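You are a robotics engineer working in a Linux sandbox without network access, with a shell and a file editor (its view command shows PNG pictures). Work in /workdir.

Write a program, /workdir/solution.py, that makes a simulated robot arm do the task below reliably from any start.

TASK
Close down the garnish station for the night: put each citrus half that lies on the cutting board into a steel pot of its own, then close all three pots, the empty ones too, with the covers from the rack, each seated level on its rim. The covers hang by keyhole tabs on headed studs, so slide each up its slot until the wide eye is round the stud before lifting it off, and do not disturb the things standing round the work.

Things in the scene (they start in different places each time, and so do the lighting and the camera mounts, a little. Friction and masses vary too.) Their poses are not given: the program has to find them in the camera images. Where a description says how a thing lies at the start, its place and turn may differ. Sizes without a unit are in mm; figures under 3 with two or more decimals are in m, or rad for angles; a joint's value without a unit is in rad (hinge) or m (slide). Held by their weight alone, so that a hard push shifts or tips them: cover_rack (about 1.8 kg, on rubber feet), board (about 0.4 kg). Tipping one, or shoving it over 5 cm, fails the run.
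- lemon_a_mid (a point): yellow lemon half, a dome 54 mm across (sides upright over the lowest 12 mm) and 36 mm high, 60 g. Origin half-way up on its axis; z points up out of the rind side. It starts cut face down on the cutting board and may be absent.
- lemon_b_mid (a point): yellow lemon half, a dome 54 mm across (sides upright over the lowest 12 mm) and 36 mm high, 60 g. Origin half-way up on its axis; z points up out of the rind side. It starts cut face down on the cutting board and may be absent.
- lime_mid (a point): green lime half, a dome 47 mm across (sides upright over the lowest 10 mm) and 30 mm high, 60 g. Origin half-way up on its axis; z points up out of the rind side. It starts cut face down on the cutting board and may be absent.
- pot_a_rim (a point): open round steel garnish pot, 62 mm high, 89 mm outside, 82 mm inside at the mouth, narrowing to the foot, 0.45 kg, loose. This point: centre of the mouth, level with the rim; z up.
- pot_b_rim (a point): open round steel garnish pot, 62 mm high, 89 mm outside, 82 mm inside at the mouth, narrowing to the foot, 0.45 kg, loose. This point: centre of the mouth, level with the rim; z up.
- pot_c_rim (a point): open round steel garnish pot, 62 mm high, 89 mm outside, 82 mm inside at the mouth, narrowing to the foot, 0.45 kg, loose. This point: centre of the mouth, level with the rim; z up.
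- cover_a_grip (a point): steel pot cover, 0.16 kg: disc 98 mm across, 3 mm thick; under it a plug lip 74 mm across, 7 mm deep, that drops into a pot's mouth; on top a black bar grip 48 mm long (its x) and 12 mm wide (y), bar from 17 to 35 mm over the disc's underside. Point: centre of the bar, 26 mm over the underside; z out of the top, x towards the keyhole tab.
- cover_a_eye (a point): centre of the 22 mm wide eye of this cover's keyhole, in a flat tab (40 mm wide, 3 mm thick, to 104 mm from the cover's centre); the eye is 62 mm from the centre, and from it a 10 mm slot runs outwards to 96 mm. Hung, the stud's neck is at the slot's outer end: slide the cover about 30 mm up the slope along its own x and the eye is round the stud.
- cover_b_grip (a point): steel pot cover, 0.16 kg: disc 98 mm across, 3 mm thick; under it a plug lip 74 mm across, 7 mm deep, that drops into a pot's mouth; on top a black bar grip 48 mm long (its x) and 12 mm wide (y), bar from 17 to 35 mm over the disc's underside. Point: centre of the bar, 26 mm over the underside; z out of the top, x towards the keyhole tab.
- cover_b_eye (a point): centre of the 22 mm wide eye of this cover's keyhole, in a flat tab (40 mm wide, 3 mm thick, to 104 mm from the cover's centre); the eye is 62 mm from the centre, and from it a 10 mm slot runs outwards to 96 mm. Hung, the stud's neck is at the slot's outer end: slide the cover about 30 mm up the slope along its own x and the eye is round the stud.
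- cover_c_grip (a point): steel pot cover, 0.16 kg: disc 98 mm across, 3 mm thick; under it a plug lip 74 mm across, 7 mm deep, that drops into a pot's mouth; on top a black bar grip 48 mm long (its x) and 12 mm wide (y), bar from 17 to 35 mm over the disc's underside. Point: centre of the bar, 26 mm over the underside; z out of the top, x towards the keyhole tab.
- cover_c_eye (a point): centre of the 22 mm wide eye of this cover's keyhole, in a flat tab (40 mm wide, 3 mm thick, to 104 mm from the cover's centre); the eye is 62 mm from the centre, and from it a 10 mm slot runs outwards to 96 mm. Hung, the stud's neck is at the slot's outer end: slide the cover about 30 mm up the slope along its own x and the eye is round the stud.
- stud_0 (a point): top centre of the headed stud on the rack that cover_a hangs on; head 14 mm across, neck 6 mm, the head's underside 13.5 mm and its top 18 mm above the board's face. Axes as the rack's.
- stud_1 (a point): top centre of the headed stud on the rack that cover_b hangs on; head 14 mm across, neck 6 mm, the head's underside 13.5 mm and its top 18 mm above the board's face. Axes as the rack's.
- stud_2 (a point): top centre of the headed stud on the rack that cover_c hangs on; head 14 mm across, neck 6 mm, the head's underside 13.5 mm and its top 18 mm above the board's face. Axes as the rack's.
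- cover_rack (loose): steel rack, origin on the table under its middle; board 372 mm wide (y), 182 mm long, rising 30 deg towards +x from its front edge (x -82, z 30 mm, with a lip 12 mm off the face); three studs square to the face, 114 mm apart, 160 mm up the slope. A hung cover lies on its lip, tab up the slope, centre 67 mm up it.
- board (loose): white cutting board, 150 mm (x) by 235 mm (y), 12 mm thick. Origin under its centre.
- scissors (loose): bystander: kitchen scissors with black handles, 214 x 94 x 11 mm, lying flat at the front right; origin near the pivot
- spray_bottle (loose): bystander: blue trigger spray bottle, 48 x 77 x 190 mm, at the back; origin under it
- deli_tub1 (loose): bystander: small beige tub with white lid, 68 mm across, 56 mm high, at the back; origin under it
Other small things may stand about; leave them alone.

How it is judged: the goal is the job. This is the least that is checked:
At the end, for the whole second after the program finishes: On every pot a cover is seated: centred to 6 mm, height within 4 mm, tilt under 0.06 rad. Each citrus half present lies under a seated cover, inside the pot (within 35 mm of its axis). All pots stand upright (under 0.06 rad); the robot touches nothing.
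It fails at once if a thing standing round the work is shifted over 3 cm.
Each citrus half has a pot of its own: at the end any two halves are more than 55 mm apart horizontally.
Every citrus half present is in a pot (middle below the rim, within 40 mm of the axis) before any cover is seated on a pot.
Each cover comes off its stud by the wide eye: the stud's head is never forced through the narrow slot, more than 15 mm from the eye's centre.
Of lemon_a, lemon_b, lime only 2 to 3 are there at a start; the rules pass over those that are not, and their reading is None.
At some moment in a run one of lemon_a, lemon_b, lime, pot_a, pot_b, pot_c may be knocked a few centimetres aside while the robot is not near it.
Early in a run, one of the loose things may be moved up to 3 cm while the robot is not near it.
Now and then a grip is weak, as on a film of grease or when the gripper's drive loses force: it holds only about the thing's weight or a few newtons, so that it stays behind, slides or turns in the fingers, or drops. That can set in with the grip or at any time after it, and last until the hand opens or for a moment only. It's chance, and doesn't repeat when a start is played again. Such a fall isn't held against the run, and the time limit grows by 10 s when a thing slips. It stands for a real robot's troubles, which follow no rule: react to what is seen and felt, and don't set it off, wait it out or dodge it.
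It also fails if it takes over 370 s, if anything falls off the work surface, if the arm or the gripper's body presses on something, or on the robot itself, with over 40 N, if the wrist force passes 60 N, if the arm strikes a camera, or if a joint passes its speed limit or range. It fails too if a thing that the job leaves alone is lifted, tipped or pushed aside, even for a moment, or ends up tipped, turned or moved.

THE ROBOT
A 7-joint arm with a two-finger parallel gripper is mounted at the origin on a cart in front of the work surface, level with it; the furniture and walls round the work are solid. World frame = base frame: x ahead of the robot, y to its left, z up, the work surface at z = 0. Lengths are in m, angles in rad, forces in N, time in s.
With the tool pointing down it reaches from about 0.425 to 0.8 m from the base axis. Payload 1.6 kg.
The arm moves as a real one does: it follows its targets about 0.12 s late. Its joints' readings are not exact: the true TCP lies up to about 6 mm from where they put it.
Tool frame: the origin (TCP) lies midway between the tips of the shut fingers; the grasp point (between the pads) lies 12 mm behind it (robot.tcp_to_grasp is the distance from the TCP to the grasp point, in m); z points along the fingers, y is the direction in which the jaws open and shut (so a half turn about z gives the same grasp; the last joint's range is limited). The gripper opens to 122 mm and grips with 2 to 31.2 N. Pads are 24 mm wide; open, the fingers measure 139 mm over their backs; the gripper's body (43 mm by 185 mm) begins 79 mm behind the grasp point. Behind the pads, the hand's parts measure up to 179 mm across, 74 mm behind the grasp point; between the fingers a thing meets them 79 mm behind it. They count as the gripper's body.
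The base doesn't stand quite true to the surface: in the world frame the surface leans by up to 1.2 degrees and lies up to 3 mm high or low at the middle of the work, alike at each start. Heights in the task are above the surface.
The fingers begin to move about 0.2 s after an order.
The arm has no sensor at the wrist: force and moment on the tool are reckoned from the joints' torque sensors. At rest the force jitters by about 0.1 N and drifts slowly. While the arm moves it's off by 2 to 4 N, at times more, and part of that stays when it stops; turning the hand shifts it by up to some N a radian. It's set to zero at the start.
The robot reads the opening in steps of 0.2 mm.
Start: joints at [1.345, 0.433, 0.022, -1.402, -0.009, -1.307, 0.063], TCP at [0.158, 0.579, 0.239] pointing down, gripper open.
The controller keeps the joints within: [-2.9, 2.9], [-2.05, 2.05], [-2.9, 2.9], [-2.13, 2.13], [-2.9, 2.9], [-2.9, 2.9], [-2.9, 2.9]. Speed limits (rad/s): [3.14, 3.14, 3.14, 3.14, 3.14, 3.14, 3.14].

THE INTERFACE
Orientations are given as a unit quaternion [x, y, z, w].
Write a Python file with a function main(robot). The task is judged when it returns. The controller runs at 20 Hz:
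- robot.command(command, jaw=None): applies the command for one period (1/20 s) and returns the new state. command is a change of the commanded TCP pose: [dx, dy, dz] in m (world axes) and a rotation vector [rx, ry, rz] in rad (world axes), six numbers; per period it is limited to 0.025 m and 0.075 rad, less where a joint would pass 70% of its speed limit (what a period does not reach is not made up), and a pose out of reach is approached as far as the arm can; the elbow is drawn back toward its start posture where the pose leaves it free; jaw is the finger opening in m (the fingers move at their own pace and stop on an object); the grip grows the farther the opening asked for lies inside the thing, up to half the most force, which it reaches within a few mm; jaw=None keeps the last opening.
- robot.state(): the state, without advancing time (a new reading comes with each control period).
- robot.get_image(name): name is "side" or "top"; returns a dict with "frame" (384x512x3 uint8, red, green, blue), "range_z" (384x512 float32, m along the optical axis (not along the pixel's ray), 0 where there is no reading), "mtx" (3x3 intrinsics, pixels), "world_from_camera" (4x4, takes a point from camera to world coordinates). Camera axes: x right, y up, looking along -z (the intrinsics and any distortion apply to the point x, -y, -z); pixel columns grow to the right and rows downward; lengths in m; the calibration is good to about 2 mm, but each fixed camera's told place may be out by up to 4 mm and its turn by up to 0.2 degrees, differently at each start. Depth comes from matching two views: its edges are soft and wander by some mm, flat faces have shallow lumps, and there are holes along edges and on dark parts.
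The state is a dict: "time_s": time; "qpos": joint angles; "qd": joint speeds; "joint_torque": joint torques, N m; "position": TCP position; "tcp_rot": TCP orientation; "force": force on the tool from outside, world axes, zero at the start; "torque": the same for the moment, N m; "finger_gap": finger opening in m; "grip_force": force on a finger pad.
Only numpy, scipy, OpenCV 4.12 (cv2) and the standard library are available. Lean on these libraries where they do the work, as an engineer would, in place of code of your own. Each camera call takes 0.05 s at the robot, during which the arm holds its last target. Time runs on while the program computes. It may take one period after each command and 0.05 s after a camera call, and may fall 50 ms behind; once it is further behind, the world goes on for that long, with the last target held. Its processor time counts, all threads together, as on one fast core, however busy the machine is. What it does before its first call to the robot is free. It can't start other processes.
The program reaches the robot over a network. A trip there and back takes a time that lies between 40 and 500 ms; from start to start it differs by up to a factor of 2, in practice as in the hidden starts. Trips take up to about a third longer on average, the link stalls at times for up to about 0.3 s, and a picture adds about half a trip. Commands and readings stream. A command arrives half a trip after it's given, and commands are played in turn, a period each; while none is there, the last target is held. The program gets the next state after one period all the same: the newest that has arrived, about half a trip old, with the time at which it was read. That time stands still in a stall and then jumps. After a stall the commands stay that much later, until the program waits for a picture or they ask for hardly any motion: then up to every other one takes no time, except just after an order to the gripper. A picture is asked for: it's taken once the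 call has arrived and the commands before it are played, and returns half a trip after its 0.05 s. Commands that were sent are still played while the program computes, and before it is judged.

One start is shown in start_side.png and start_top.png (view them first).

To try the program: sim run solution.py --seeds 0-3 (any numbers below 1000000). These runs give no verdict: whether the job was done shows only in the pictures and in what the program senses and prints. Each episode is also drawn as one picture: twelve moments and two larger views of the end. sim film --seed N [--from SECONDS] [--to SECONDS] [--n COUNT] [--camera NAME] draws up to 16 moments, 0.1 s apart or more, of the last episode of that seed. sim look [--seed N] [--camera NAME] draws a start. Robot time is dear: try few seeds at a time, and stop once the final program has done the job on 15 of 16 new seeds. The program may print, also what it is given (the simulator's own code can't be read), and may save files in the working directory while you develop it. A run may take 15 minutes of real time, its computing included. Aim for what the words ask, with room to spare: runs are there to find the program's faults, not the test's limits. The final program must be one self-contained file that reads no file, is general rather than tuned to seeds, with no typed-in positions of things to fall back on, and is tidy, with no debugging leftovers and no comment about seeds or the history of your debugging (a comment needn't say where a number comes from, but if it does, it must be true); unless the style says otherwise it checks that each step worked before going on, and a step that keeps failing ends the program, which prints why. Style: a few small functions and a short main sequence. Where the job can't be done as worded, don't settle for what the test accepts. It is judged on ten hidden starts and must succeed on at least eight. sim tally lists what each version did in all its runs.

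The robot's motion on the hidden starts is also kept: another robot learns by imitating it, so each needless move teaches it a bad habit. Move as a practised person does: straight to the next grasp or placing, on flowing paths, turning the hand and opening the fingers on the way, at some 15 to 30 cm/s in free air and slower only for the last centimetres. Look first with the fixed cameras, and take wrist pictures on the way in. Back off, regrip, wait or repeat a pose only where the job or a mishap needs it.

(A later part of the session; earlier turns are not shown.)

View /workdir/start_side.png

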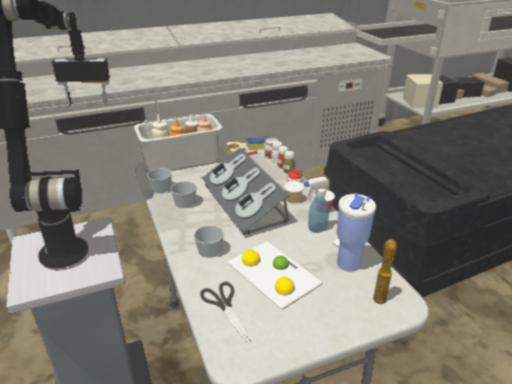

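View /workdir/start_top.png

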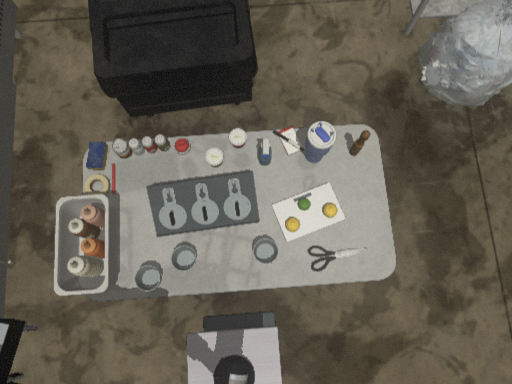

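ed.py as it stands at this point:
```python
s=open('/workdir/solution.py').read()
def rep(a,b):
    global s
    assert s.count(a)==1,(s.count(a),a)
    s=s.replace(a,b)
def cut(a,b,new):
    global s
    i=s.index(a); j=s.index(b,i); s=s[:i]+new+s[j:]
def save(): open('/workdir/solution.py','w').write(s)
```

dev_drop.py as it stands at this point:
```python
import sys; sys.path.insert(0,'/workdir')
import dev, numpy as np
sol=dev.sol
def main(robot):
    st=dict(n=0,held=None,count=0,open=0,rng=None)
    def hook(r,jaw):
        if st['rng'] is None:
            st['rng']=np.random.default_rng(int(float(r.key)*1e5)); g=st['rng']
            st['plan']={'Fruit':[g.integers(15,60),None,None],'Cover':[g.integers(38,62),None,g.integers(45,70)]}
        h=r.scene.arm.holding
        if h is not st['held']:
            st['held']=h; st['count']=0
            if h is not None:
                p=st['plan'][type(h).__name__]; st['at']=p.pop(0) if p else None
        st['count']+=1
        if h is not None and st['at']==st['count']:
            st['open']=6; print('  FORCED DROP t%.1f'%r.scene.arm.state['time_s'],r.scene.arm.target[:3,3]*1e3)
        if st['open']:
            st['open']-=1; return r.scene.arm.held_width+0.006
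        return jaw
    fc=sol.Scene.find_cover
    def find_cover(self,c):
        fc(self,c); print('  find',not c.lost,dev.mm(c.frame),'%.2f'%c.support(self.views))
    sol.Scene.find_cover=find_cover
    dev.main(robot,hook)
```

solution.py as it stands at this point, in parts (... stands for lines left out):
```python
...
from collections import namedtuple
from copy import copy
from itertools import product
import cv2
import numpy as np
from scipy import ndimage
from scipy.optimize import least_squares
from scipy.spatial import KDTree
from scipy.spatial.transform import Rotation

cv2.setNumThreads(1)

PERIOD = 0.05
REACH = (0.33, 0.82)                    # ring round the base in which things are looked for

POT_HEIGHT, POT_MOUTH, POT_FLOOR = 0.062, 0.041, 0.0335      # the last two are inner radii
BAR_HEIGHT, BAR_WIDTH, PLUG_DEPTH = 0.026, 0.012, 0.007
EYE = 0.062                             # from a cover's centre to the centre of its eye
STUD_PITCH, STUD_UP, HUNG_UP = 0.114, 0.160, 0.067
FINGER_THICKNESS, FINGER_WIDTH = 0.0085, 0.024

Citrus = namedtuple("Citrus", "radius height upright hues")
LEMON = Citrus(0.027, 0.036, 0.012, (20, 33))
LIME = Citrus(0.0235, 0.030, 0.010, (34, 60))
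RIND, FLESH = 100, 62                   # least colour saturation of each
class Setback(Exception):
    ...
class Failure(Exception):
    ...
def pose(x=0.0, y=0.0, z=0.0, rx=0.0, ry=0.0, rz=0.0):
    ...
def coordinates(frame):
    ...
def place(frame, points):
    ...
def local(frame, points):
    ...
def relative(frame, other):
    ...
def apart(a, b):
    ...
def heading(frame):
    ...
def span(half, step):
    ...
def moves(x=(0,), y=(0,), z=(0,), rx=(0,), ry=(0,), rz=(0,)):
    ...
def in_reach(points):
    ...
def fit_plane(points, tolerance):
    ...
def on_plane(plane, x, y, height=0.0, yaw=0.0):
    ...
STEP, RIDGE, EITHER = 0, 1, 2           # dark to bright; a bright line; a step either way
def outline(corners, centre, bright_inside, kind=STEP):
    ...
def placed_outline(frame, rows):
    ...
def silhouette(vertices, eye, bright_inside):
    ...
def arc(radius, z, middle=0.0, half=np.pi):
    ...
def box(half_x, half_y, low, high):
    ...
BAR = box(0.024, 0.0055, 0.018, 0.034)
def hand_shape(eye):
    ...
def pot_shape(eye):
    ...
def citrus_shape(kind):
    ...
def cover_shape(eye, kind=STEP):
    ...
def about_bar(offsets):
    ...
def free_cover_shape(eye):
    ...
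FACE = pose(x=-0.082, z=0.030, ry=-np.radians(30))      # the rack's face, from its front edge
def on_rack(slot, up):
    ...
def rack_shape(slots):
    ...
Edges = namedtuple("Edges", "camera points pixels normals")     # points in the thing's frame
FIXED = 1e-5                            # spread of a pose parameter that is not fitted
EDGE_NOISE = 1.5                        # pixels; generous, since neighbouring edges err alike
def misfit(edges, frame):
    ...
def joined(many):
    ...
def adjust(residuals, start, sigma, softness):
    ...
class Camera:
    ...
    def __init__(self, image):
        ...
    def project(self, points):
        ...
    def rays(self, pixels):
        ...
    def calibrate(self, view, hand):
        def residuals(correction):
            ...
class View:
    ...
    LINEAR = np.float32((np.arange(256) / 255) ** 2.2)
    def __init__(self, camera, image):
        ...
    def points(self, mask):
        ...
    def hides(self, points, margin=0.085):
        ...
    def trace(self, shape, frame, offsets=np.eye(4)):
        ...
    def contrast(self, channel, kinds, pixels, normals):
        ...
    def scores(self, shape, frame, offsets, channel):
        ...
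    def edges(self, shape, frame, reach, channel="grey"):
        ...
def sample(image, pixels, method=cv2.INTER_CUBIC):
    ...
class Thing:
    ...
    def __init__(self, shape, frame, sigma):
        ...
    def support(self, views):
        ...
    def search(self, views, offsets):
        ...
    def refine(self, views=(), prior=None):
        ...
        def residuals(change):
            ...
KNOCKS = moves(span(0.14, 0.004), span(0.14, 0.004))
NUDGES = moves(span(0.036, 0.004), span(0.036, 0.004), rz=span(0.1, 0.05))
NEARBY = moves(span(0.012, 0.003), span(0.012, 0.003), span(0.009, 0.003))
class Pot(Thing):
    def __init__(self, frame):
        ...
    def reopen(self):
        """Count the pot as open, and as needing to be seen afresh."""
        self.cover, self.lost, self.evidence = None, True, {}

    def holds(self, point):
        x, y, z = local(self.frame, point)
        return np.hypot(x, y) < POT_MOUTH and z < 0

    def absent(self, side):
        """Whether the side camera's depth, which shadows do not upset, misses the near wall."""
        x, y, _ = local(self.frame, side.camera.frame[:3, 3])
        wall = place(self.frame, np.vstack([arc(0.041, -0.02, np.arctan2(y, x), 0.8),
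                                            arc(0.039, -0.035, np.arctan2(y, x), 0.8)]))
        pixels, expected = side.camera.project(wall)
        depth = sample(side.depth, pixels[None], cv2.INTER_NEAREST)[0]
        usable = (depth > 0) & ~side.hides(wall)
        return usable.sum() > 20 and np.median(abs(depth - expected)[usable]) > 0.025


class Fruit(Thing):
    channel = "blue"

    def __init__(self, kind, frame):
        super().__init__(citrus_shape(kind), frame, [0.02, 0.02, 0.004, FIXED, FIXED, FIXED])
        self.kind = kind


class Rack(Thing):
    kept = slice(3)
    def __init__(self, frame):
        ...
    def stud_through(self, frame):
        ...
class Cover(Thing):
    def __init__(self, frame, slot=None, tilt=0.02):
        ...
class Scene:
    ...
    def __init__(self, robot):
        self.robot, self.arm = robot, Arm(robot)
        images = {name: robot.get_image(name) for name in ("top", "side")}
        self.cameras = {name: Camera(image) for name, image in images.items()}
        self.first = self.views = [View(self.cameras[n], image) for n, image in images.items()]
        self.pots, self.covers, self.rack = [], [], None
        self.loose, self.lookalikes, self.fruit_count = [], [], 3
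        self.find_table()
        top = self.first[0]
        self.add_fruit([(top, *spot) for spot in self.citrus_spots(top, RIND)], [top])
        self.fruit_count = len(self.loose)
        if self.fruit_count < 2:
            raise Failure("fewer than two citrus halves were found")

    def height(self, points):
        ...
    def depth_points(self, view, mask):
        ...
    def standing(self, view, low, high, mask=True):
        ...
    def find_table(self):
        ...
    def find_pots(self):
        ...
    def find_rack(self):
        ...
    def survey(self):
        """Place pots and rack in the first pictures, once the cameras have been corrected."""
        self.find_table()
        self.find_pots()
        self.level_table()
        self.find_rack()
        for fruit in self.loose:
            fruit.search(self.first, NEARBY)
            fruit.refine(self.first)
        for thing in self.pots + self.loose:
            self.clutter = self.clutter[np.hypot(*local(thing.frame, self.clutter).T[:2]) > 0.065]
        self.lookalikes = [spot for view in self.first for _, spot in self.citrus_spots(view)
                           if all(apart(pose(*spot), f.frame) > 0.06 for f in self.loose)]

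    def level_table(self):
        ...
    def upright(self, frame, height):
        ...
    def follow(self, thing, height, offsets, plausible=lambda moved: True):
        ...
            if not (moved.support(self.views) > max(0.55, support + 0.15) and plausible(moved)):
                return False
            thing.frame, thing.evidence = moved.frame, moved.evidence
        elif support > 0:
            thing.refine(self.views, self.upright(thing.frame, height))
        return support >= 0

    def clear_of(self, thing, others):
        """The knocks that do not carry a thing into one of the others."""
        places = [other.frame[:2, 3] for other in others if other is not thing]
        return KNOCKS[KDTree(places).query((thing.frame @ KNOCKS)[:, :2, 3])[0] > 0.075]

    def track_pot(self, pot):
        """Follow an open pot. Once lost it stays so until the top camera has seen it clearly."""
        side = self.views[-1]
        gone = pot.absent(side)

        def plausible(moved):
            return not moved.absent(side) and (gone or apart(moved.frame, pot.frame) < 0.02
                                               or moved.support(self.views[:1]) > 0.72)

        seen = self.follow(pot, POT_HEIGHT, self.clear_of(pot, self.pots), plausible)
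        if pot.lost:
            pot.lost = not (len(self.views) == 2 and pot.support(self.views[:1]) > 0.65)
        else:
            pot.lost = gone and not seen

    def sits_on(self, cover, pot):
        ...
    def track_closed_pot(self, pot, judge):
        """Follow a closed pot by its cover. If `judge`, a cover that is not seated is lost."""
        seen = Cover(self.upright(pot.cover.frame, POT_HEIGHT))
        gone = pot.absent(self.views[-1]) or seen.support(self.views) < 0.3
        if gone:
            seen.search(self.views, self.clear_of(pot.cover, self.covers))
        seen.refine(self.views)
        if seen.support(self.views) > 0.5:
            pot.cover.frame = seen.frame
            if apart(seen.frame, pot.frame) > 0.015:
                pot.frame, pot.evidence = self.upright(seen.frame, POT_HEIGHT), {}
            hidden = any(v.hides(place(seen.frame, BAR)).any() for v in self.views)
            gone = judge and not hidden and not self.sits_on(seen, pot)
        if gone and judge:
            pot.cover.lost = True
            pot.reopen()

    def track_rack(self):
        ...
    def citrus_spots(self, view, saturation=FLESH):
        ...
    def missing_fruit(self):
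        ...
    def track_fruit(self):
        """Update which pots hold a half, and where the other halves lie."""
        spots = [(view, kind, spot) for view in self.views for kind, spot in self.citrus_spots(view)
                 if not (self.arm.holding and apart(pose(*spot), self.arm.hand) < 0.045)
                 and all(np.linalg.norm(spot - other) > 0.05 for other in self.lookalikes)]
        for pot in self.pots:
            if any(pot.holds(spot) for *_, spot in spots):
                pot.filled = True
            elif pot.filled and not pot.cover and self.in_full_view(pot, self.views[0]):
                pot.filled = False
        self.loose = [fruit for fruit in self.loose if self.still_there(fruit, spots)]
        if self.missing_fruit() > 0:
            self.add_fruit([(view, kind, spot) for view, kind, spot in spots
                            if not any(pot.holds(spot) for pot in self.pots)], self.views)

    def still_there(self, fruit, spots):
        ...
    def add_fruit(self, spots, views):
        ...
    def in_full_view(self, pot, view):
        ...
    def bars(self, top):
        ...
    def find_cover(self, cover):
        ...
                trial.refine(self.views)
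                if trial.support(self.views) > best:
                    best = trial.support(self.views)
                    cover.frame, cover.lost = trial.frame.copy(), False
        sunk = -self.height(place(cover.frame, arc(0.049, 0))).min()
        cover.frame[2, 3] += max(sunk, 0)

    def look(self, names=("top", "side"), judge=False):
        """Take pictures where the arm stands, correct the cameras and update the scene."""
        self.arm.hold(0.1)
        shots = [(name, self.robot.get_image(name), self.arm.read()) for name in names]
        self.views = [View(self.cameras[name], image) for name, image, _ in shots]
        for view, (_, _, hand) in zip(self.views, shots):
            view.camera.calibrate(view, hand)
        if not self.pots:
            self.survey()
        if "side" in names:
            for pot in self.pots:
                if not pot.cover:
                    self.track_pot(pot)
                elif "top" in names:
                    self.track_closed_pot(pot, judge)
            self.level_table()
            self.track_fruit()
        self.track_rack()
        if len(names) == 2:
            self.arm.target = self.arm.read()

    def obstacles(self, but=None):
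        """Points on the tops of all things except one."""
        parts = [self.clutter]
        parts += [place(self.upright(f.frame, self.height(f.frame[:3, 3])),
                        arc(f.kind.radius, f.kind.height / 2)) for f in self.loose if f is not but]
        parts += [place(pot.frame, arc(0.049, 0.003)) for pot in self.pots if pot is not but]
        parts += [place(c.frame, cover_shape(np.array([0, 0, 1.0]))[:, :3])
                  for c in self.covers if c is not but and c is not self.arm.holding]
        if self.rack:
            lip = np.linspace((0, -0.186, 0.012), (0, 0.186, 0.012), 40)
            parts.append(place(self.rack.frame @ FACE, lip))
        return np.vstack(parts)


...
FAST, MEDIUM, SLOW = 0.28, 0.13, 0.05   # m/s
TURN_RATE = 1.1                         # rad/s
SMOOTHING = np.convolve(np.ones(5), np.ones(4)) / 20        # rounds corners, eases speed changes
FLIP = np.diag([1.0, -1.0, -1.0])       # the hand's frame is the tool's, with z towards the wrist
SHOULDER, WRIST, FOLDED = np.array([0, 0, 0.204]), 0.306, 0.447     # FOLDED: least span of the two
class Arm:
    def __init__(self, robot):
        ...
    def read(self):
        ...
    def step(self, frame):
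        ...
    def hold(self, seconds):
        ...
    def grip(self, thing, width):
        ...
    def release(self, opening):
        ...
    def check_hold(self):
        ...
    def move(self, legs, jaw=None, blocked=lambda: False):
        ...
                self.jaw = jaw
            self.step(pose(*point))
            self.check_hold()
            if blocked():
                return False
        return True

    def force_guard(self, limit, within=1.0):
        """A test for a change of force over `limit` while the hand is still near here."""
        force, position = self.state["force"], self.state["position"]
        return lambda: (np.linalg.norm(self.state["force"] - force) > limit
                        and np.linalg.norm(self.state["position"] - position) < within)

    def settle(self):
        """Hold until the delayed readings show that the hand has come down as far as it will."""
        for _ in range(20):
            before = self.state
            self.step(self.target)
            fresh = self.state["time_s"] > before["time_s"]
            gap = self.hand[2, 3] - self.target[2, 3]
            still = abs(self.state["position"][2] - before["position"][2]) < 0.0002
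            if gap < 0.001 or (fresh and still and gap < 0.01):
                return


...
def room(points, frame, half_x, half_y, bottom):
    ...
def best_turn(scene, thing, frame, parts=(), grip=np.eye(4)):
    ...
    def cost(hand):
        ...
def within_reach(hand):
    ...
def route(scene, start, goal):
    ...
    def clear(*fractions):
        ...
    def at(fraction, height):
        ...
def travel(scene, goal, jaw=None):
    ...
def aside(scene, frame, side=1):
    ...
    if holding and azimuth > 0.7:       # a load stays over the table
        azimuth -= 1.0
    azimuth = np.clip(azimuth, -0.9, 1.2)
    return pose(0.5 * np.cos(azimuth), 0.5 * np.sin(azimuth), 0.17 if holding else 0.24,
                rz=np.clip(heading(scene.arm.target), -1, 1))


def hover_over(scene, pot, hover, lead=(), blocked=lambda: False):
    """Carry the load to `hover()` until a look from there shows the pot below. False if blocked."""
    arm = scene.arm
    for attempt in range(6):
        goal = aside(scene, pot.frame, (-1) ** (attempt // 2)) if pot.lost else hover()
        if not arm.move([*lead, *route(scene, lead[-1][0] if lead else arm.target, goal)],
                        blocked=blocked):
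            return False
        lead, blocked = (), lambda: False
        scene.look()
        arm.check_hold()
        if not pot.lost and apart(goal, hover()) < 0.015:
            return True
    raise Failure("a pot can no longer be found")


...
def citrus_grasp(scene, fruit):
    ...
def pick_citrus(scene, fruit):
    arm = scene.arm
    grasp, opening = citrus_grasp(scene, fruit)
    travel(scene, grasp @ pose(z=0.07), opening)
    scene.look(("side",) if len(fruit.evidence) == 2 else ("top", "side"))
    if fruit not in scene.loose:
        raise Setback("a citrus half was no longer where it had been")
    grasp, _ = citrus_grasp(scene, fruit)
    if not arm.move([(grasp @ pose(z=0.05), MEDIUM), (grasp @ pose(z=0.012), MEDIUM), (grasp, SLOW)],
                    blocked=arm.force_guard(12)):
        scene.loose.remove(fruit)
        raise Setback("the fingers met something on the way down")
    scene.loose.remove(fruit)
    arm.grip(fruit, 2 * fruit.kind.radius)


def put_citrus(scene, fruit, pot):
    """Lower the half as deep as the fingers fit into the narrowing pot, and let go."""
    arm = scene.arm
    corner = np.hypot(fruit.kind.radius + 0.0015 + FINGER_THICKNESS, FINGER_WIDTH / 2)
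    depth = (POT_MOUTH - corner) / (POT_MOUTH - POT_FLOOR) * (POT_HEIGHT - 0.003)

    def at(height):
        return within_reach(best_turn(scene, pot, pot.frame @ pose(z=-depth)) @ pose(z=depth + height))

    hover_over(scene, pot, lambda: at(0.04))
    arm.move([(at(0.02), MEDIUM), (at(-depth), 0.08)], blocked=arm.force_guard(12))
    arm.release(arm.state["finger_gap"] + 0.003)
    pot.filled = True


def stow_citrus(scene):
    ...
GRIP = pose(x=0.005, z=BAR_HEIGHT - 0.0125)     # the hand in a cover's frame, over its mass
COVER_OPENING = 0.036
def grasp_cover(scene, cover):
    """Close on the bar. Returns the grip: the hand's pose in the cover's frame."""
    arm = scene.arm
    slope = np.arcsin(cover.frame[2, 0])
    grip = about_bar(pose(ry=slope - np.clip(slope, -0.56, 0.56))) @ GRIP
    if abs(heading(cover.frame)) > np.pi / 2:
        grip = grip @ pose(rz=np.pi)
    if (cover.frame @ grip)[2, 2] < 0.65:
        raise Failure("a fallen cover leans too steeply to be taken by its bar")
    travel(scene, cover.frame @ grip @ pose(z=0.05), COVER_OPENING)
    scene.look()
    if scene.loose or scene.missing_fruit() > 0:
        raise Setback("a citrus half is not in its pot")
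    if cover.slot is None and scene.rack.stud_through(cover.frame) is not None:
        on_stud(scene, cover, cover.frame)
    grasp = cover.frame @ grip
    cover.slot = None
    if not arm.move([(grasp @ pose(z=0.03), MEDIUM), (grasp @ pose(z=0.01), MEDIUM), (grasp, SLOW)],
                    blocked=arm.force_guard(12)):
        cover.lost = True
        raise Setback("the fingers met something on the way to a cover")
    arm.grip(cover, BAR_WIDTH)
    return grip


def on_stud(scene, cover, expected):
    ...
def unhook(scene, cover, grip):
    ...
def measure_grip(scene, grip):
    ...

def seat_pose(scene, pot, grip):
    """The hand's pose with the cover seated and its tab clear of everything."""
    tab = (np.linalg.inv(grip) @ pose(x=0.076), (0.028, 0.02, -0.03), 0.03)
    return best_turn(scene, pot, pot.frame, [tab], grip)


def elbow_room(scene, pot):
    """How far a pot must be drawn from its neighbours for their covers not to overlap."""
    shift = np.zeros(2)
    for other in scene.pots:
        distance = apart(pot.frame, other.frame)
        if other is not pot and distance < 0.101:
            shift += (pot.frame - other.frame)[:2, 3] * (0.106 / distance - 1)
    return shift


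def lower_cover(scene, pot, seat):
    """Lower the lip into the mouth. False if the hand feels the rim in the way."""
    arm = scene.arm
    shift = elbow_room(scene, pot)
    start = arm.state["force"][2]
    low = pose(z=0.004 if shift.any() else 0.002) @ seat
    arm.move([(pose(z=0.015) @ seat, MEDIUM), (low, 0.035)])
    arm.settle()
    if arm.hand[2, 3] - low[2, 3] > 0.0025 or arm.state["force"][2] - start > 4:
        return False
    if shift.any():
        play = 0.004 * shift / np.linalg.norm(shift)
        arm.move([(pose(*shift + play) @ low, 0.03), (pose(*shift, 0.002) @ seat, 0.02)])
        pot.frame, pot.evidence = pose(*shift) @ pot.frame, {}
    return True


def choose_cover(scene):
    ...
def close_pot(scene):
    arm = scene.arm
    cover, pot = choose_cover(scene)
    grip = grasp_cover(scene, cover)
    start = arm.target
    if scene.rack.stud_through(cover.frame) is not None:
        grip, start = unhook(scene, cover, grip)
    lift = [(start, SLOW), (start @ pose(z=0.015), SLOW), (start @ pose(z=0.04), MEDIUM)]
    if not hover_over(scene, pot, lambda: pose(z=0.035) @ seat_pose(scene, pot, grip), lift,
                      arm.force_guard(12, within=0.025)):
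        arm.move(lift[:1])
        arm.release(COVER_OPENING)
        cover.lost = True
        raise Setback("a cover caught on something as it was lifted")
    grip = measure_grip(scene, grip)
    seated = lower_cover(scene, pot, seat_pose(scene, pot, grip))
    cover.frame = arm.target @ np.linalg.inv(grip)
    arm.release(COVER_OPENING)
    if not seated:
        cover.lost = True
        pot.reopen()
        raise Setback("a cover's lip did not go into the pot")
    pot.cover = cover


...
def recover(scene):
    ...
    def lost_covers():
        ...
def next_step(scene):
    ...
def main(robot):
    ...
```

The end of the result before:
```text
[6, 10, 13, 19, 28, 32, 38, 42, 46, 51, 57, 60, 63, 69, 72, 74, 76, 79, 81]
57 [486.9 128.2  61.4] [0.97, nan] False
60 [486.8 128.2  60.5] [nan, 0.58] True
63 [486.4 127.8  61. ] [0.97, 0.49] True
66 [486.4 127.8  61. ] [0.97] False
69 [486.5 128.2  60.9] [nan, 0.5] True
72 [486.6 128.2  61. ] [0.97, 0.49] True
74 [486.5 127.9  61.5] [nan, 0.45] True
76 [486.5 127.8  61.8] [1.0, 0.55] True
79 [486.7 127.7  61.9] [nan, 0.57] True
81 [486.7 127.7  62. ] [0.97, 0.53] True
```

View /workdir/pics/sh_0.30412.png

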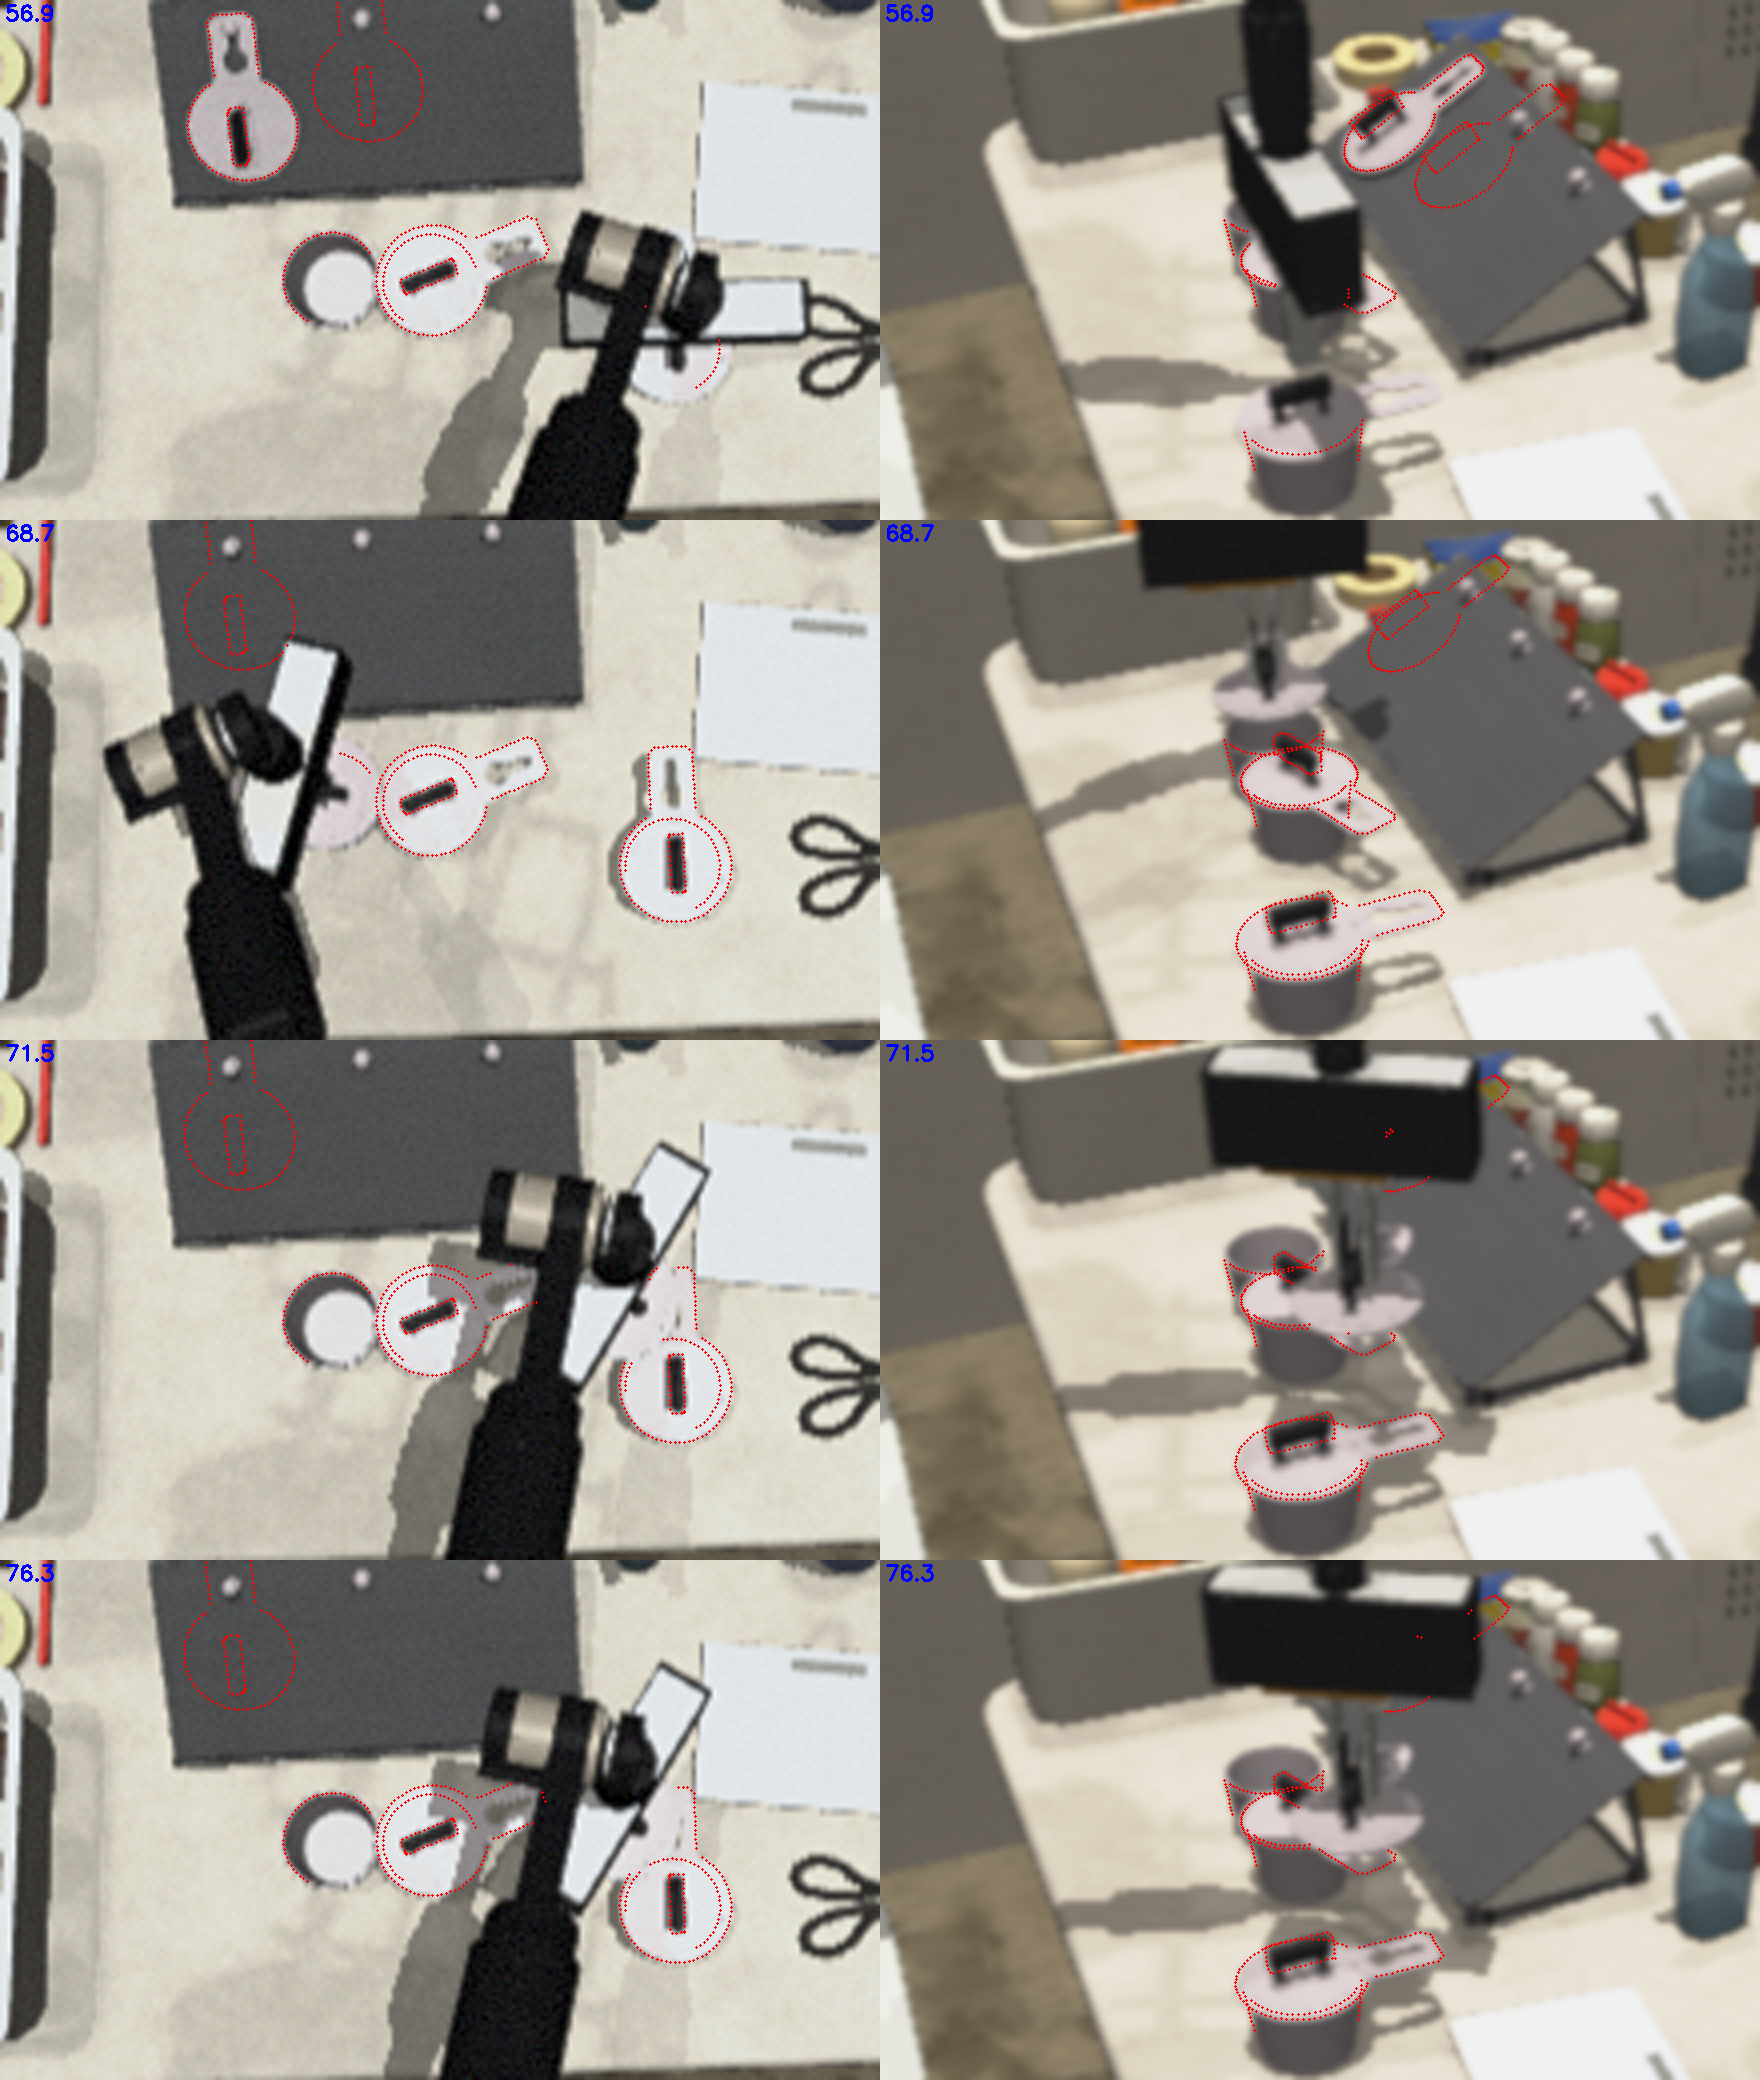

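```bash
cd /workdir; python3 - <<'E'
from ed import *
cut("    def absent(self","\n\nclass Fruit","")
import ed
ed.s=ed.s.replace("and z < 0\n\n\n\nclass Fruit","and z < 0\n\n\nclass Fruit")
rep('''    def clear_of(self''','''    def absent(self, pot, frame):
        """Whether the side camera's depth, which shadows do not upset, misses a pot's near wall."""
        side = self.views[-1]
        if side.camera is not self.cameras["side"]:
            return False
        eye = side.camera.frame[:3, 3]
        x, y, _ = local(frame, eye)
        wall = place(frame, np.vstack([arc(0.041, -0.02, np.arctan2(y, x), 0.8),
                                       arc(0.039, -0.035, np.arctan2(y, x), 0.8)]))
        pixels, expected = side.camera.project(wall)
        depth = sample(side.depth, pixels[None], cv2.INTER_NEAREST)[0]
        usable = (depth > 0) & ~side.hides(wall)
        seen = eye + side.camera.rays(pixels) * depth[:, None]
        for other in self.pots:
            if other is not pot:
                usable &= (np.hypot(*local(other.frame, seen).T[:2]) > 0.06) | (depth > expected)
        return usable.sum() > 30 and np.median(abs(depth - expected)[usable]) > 0.025

    def clear_of(self''')
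rep('''        side = self.views[-1]
        gone = pot.absent(side)

        def plausible(moved):
            return not moved.absent(side) and (gone or apart(moved.frame, pot.frame) < 0.02
                                               or moved.support(self.views[:1]) > 0.72)
''','''        gone = self.absent(pot, pot.frame)

        def plausible(moved):
            return not self.absent(pot, moved.frame) and (
                gone or apart(moved.frame, pot.frame) < 0.02 or moved.support(self.views[:1]) > 0.72)
''')
rep("gone = pot.absent(self.views[-1]) or","gone = self.absent(pot, pot.frame) or")
cut('        if "side" in names:',"        self.track_rack()",'''        for pot in self.pots:
            if not pot.cover:
                self.track_pot(pot)
            elif len(names) == 2:
                self.track_closed_pot(pot, judge)
        self.level_table()
        self.track_fruit()
''')
rep('''            lip = np.linspace((0, -0.186, 0.012), (0, 0.186, 0.012), 40)
            parts.append(place(self.rack.frame @ FACE, lip))
''','''            face = np.array(list(product(np.linspace(0, 0.182, 14), span(0.186, 0.0124), [0.0])))
            face[face[:, 0] == 0, 2] = 0.012
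            parts.append(place(self.rack.frame @ FACE, face))
''')
rep('''        self.lookalikes = [spot''','''        off_rack = (abs(local(self.rack.frame, self.clutter)[:, :2]) > (0.095, 0.2)).any(1)
        self.clutter = self.clutter[off_rack]
        self.lookalikes = [spot''')
rep('''        scene.look()
        arm.check_hold()''','''        scene.look(("side",) if quick and not pot.lost else BOTH)
        arm.check_hold()''')
rep("def hover_over(scene, pot, hover, lead=(), blocked=lambda: False):","def hover_over(scene, pot, hover, lead=(), blocked=lambda: False, quick=False):")
rep("hover_over(scene, pot, lambda: at(0.04))","hover_over(scene, pot, lambda: at(0.04), quick=any(p.filled for p in scene.pots))")
ed.s=ed.s.replace('("top", "side")','BOTH').replace("PERIOD = 0.05\n",'PERIOD = 0.05\nBOTH = ("top", "side")\n')
rep('''        return within_reach(best_turn(scene, pot, pot.frame @ pose(z=-depth)) @ pose(z=depth + height))''','''        lowest = best_turn(scene, pot, scene.upright(pot.frame, POT_HEIGHT - depth))
        return within_reach(lowest @ pose(z=depth + height))''')
rep("return best_turn(scene, pot, pot.frame, [tab], grip)","return best_turn(scene, pot, scene.upright(pot.frame, POT_HEIGHT), [tab], grip)")
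ed.s=ed.s.replace("elbow_room","spacing_shift")
cut("    travel(scene, cover.frame @ grip @ pose(z=0.05)","        cover.lost = True\n        raise Setback(\"the fingers met",'''    legs = route(scene, arm.target, cover.frame @ grip @ pose(z=0.05))
    if cover.slot is None or not any(pot.cover for pot in scene.pots):
        arm.move(legs, COVER_OPENING)
        scene.look()
        if scene.loose or scene.missing_fruit() > 0:
            raise Setback("a citrus half is not in its pot")
        if cover.slot is None and scene.rack.stud_through(cover.frame) is not None:
            on_stud(scene, cover, cover.frame)
        legs = []
    grasp = cover.frame @ grip
    cover.slot = None
    legs += [(grasp @ pose(z=0.03), MEDIUM), (grasp @ pose(z=0.012), MEDIUM), (grasp, SLOW)]
    if not arm.move(legs, COVER_OPENING, arm.force_guard(12, grasp)):
''')
cut("    def force_guard","    def settle",'''    def force_guard(self, limit, near, radius=0.05):
        """A test for the force changing by more than `limit` while the hand is near a pose."""
        start = self.state["force"]

        def exceeded():
            nonlocal start
            if np.linalg.norm((self.hand - near)[:3, 3]) > radius:
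                start = self.state["force"]
            return np.linalg.norm(self.state["force"] - start) > limit

        return exceeded

''')
rep("""(grasp, SLOW)],
                    blocked=arm.force_guard(12)):""","""(grasp, SLOW)],
                    blocked=arm.force_guard(12, grasp)):""")
rep("blocked=arm.force_guard(12))","blocked=arm.force_guard(12, at(0)))")
rep("arm.force_guard(12, within=0.025)","arm.force_guard(12, start, 0.025)")
save()
E
sim run dev_drop.py --seeds 5 | grep -v "^ *t[0-9.]* *loose.*\[[01], [01], [01]\]$"; sim run dev.py --seeds 8-15 | grep -v "^ *t[0-9.]* *loose.*\[[01], [01], [01]\]$"
```

```text
seed 5: ran (72.35 s, 5.62 s of it while the program computed)
  peaks (forces smoothed over 0.04 s; joint_speed as a share of its limit): {'wrist_N': 4.1, 'joint_speed': 0.48}
  printed:
    t6.0  a[ 419.2 -166.6   60.5] b[482.6  43.4  59.3] c[472.3 161.9  58.8] R[653.6  93.1  -5.8] loose [ 594.6 -349.8   23.7] [ 561.4 -256.7   22.1] [0, 0, 0]
      FORCED DROP t8.4 [ 522.4 -105.7  103. ]
    Setback: the thing slipped from the fingers.
      t34.4 stud [ 0.4 -1.6]  FORCED DROP t35.0 [639.1 -23.6 119.8]
    Setback: the thing slipped from the fingers.
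      find True [ 614.5  -24.4   57.5   -6.2 -568.    53.8] 0.85
    t46.3  b[482.1  46.3  58.9] loose [1, 1, 0]
      regrip [  4.4   0.   -2.1   0.  -31.4   0. ]  lowered True 1.2s df [0.5 1.5 0.1] dp [-0.   0.3  1. ] yaw -1.2
      t51.8 stud [ 1.  -0.9]  FORCED DROP t53.8 [ 431.3 -157.9  113.7]
    t55.2  c[487.1 128.8  60.3] loose [1, 1, 0]
    Setback: the thing slipped from the fingers.
       seat b  [ 1.6 -3.5 -1.4] 0.004 0.73;  find True [ 418.7 -168.1   60.6    3.4   84.8  -54.4] 0.69
       seat a  [ 0.3 -0.9 -0.7] 0.071 0.69;  t61.9 stud [1.1 0.2]  lowered True 2.6s df [-0.3 -1.3 -1.3] dp [-0.6  3.6  1.2] yaw 1.4
       seat a  [ 1.2 -1.   0.2] 0.004 0.66;   seat b  [ 1.4 -3.7 -0.8] 0.005 0.72;   seat c  [-1.1  1.4  1. ] 0.004 0.64;t70.9  c[488.4 152.1  59.5] loose [1, 1, 0]
    Done: the citrus is in the pots and all three covers are seated.
    key 0.30412
seed 5 drawn, picture: /workdir/pics/film_32_5.png
1 run
seed 8: ran (50.28 s, 3.17 s of it while the program computed)
  peaks (forces smoothed over 0.04 s; joint_speed as a share of its limit): {'wrist_N': 5.33, 'joint_speed': 0.43}
  printed:
    t5.9  a[488.5 -79.9  58.5] b[416.4 105.9  58.8] c[377.5 314.6  59.5] R[638.5 108.6  -7.7] loose [ 524.1 -378.5   25.5] [ 529.7 -269.6   22.4] [0, 0, 0]
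    t10.4  b[417.  104.   60.9] c[378.3 311.7  62.2] loose [ 524.2 -378.8   26.5] [0, 0, 0]
    t15.1  b[420.8 156.1  60.9] loose [ 524.3 -378.9   26.3] [0, 1, 0]
      t25.2 stud [ 0.7 -1.2]  regrip [-2.3 -0.  -1.2 -0.  37.4  0. ]  lowered True 1.3s df [-0.6 -0.8 -0.4] dp [-0.  -1.   0.8] yaw -0.8
      t33.5 stud [ 1.6 -1.8]  lowered True 1.2s df [ 0.1 -1.6 -1.5] dp [-0.  -0.   0.8] yaw 0.7
      t41.5 stud [ 0.5 -0.6]  lowered True 1.2s df [-1.5 -0.6 -0.8] dp [-0.  -0.   0.8] yaw -0.1
       seat a  [-1.2  1.8 -0.2] 0.002 0.87;   seat b  [-0.5  0.7 -0.4] 0.005 0.81;   seat c  [ 0.7  1.2 -1.2] 0.002 0.88;Done: the citrus is in the pots and all three covers are seated.
    key 0.30286
seed 9: ran (64.49 s, 3.57 s of it while the program computed)
  peaks (forces smoothed over 0.04 s; joint_speed as a share of its limit): {'wrist_N': 4.4, 'joint_speed': 0.37}
  printed:
    t6.3  a[449.3 311.9  61.1] b[426.6 132.   60.9] c[460.6 -77.7  60.3] R[621.6  50.9  -5. ] loose [ 530.4 -272.    23.1] [ 581.8 -344.5   26.6] [0, 0, 0]
    t11.2  a[449.3 308.7  62.1] b[426.7 129.4  62.1] loose [ 581.9 -345.4   27.4] [0, 0, 0]
      t26.5 stud [ 0.6 -2.6]  lowered True 1.4s df [-0.5  1.3  0.6] dp [-0.2 -0.6  0.9] yaw 1.3
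      t35.7 stud [ 3.3 -1. ]t39.3  LOSTb loose [0, 1, 1]
    t42.2  b[389.1 160.5  62.9] loose [0, 1, 1]
      lowered True 1.3s df [-0.3 -0.5  1.8] dp [ 0.2 -0.7  1. ] yaw 0.5
      t50.1 stud [ 0.7 -0.3]t53.0  LOSTa loose [0, 1, 1]
      lowered True 1.3s df [-0.4  1.1 -1.3] dp [-0.1  0.1  0.6] yaw 0.0
       seat a  [-0.  -0.2 -1.1] 0.002 0.80;   seat b  [ 1.4 -0.7 -1. ] 0.004 0.59;   seat c  [-0.7 -0.8 -0.9] 0.001 0.71;Done: the citrus is in the pots and all three covers are seated.
    key 0.30039
seed 10: ran (50.78 s, 3.76 s of it while the program computed)
  peaks (forces smoothed over 0.04 s; joint_speed as a share of its limit): {'wrist_N': 4.93, 'joint_speed': 0.61}
  printed:
    t5.9  a[ 394.7 -216.5   61.4] b[439.9 249.5  59. ] c[437.4 -39.6  60.4] R[624.9 104.6  -7.4] loose [ 569.2 -272.4   24.6] [ 553.9 -350.9   22.1] [0, 0, 0]
    t9.9  b[439.  246.9  61. ] loose [ 553.6 -351.5   22.9] [0, 0, 0]
    t16.8  a[ 438.3 -227.4   61.7] loose [0, 0, 1]
      t25.1 stud [ 0.4 -1.5]  lowered True 1.2s df [-0.7 -1.4 -0.3] dp [ 0.1 -0.   0.8] yaw 0.1
      t33.8 stud [ 0.9 -1.2]  lowered True 1.2s df [-0.3  0.7 -2.8] dp [-0.  -0.1  0.8] yaw 1.0
      t42.5 stud [ 0.7 -0.3]  lowered True 1.1s df [-0.6 -1.1  0.1] dp [-0.2  0.   0.7] yaw 1.0
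       seat a  [ 0.4  0.4 -0.9] 0.005 0.62;   seat b  [-1.7 -1.6 -0.4] 0.002 0.66;   seat c  [ 0.1  1.  -1.6] 0.001 0.57;Done: the citrus is in the pots and all three covers are seated.
    key 0.31663
seed 11: ran (55.18 s, 3.57 s of it while the program computed)
  peaks (forces smoothed over 0.04 s; joint_speed as a share of its limit): {'wrist_N': 4.26, 'joint_speed': 0.44}
  printed:
    t6.1  a[ 409.1 -189.8   58.4] b[476.4  71.6  57.1] c[465.9 215.6  56.4] R[635.8  98.3  -8.7] loose [ 616.6 -221.1   23.4] [ 622.8 -313.3   18.9] [0, 0, 0]
    t11.0  c[465.8 213.6  58.8] loose [ 622.5 -313.7   19.7] [0, 0, 0]
    t24.6  c[501.8 222.6  59.6] loose [1, 1, 0]
      t27.1 stud [ 0.5 -3.2]  regrip [ -1.7  -0.   -1.1  -0.  -10.   -0. ]  lowered True 1.3s df [ 2.   0.1 -0.5] dp [0.1 0.2 0.6] yaw -0.0
      t36.4 stud [ 0.  -2.3]  lowered True 1.3s df [ 1.2 -0.7 -0.2] dp [ 0.1 -0.9  0.6] yaw -1.3
      t45.5 stud [1.8 0.1]  lowered True 1.3s df [ 0.4 -0.1 -1.7] dp [-0.7  2.8  0.8] yaw 1.6
       seat a  [-0.2 -0.3 -0.3] 0.003 0.79;   seat b  [-0.6 -1.2 -1.2] 0.004 0.92;   seat c  [-1.1 -0.  -1.7] 0.004 0.83;Done: the citrus is in the pots and all three covers are seated.
    key 0.30561
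seed 12: ran (64.16 s, 2.73 s of it while the program computed)
  peaks (forces smoothed over 0.04 s; joint_speed as a share of its limit): {'wrist_N': 2.98, 'joint_speed': 0.55}
  printed:
    t6.4  a[ 411.4 -135.4   59.6] b[450.7 112.8  57.8] c[393.9 294.5  58.8] R[624.5 129.5  -7.3] loose [ 517.4 -244.6   25.8] [ 522.8 -375.1   22.7] [ 581.1 -299.2   25.4] [0, 0, 0]
    t12.3  b[451.1 109.5  60.9] c[394.9 289.9  62.3] R[624.4 126.1  -4.4] loose [ 523.3 -375.7   23.1] [ 581.3 -300.    26.5] [0, 0, 0]
      t36.9 stud [ 0.3 -0.6]  lowered True 1.4s df [-0.3  2.  -1.3] dp [-0.1 -0.2  0.9] yaw -0.1
      t45.7 stud [0.5 0.4]  lowered True 1.2s df [-0.5  0.2 -2. ] dp [-0.1  0.3  0.9] yaw -1.4
      t55.0 stud [ 1.4 -0.1]  lowered True 1.3s df [ 0.2 -0.3 -1.1] dp [-0.2  0.2  1. ] yaw -0.1
       seat a  [ 0.2  0.5 -1.2] 0.004 0.87;   seat b  [-0.1 -0.2 -1.6] 0.001 0.80;   seat c  [-1.4 -0.2 -1.3] 0.003 0.87;Done: the citrus is in the pots and all three covers are seated.
    key 0.30981
seed 13: ran (61.84 s, 2.67 s of it while the program computed)
  peaks (forces smoothed over 0.04 s; joint_speed as a share of its limit): {'wrist_N': 5.7, 'joint_speed': 0.5}
  printed:
    t6.1  a[460.   66.6  58.6] b[448.3 227.8  58.5] c[476.8 -73.4  59. ] R[647.   94.4  -7.6] loose [ 543.6 -262.    25.4] [ 521.7 -401.6   22.1] [ 577.6 -342.7   26.1] [0, 0, 0]
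    t11.3  b[448.9 225.7  59.9] loose [ 521.9 -401.9   22.4] [ 577.5 -343.2   26.7] [0, 0, 0]
      t35.5 stud [ 0.8 -2.6]  regrip [ -1.4  -0.   -3.3  -0.  -23.5   0. ]  lowered True 1.4s df [ 0.6 -0.4  0.8] dp [-0.1  0.1  0.6] yaw -0.9
      t44.4 stud [ 1.9 -1.7]  lowered True 1.2s df [-0.8  0.2 -0.4] dp [ 0.  -0.5  0.6] yaw 1.0
      t53.1 stud [-0.2  0.3]  regrip [-4.5  0.   2.3  0.  11.7  0. ]  lowered True 1.2s df [-0.4  1.4  2.9] dp [-0.  -0.   0.9] yaw 0.9
       seat a  [-1.9 -0.8 -2.4] 0.007 0.83;   seat b  [-0.5 -0.7 -2. ] 0.006 0.82;   seat c  [-0.9  2.5 -1.7] 0.002 0.83;Done: the citrus is in the pots and all three covers are seated.
    key 0.32752
seed 14: ran (77.32 s, 6.93 s of it while the program computed)
  peaks (forces smoothed over 0.04 s; joint_speed as a share of its limit): {'wrist_N': 4.21, 'joint_speed': 0.34}
  printed:
    t6.4  a[ 458.5 -110.2   60.9] b[430.5 133.2  59.8] c[446.3 282.5  59.1] R[653.2  55.6  -6.9] loose [ 550.6 -283.2   25.7] [ 579.6 -405.    25.1] [ 598.8 -334.2   23. ] [0, 0, 0]
    t18.0  c[442.4 279.3  60.5] loose [ 579.1 -404.8   25.2] [ 598.3 -333.8   23.3] [0, 0, 1]
    t39.6  c[437.6 278.3  60.1] loose [1, 1, 1]
    Setback: a cover is not where it should be on the rack.
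    t43.3  c[439.3 276.6  63.2] loose [1, 1, 1]
    t48.3  a[405.8 -60.   62.7] loose [1, 1, 1]
      t48.3 stud [31.3  1.4]  t50.9 stud [ 0.  -2.6]  lowered True 1.3s df [-1.3  0.9  0.7] dp [-0.  -0.2  0.8] yaw 0.1
      t59.6 stud [ 0.6 -2.9]  lowered True 1.2s df [-0.8 -0.  -0.6] dp [-0.1  0.1  0.7] yaw -0.5
      t68.0 stud [1.6 0.1]  lowered True 1.3s df [ 0.1 -1.8 -0.2] dp [-0.1  0.1  0.9] yaw -0.9
       seat a  [-0.6 -0.7 -1.9] 0.003 0.63;   seat b  [-0.   0.6 -1.7] 0.002 0.59;Done: the citrus is in the pots and all three covers are seated.
    key 0.30364
seed 15: ran (64.73 s, 2.76 s of it while the program computed)
  peaks (forces smoothed over 0.04 s; joint_speed as a share of its limit): {'wrist_N': 4.04, 'joint_speed': 0.54}
  printed:
    t6.5  a[ 432.2 -176.4   60.8] b[423.   75.6  59.6] c[477.7 262.3  57.8] R[614.7  43.   -7. ] loose [ 434.4 -443.7   28.3] [ 499.1 -305.7   23.4] [ 503.  -394.3   28. ] [0, 0, 0]
    t12.3  b[424.   73.7  61.3] c[478.9 259.7  59.3] loose [ 434.5 -443.9   29.1] [ 503.1 -394.8   28.8] [0, 0, 0]
    t35.3  a[ 530.5 -231.6   60.2] loose [1, 1, 1]
      t38.0 stud [ 0.  -1.8]  regrip [-0.4  0.  -2.5  0.   3.3  0. ]  lowered True 1.4s df [-0.9  1.1 -1.1] dp [ 0.4 -0.1  0.5] yaw -0.2
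      t46.6 stud [ 1.8 -2.2]  lowered True 1.3s df [-0.8 -1.6 -0.4] dp [-0.1  0.1  0.8] yaw -1.2
      t55.5 stud [ 3.4 -1.2]  regrip [-4.1  0.  -3.2 -0.  30.6 -0. ]  lowered True 1.4s df [-0.8  1.5 -0.1] dp [0.2 1.  0.7] yaw 0.4
       seat a  [ 0.1  0.4 -0.5] 0.005 0.68;   seat b  [ 0.4  1.7 -1.7] 0.007 0.78;   seat c  [-0.9  0.7  0.1] 0.002 0.87;Done: the citrus is in the pots and all three covers are seated.
    key 0.30599
seed 8 drawn, picture: /workdir/pics/film_40_8.png
seed 9 drawn, picture: /workdir/pics/film_40_9.png
seed 10 drawn, picture: /workdir/pics/film_40_10.png
seed 11 drawn, picture: /workdir/pics/film_40_11.png
seed 12 drawn, picture: /workdir/pics/film_40_12.png
seed 13 drawn, picture: /workdir/pics/film_40_13.png
seed 14 drawn, picture: /workdir/pics/film_40_14.png
seed 15 drawn, picture: /workdir/pics/film_40_15.png
8 run
```

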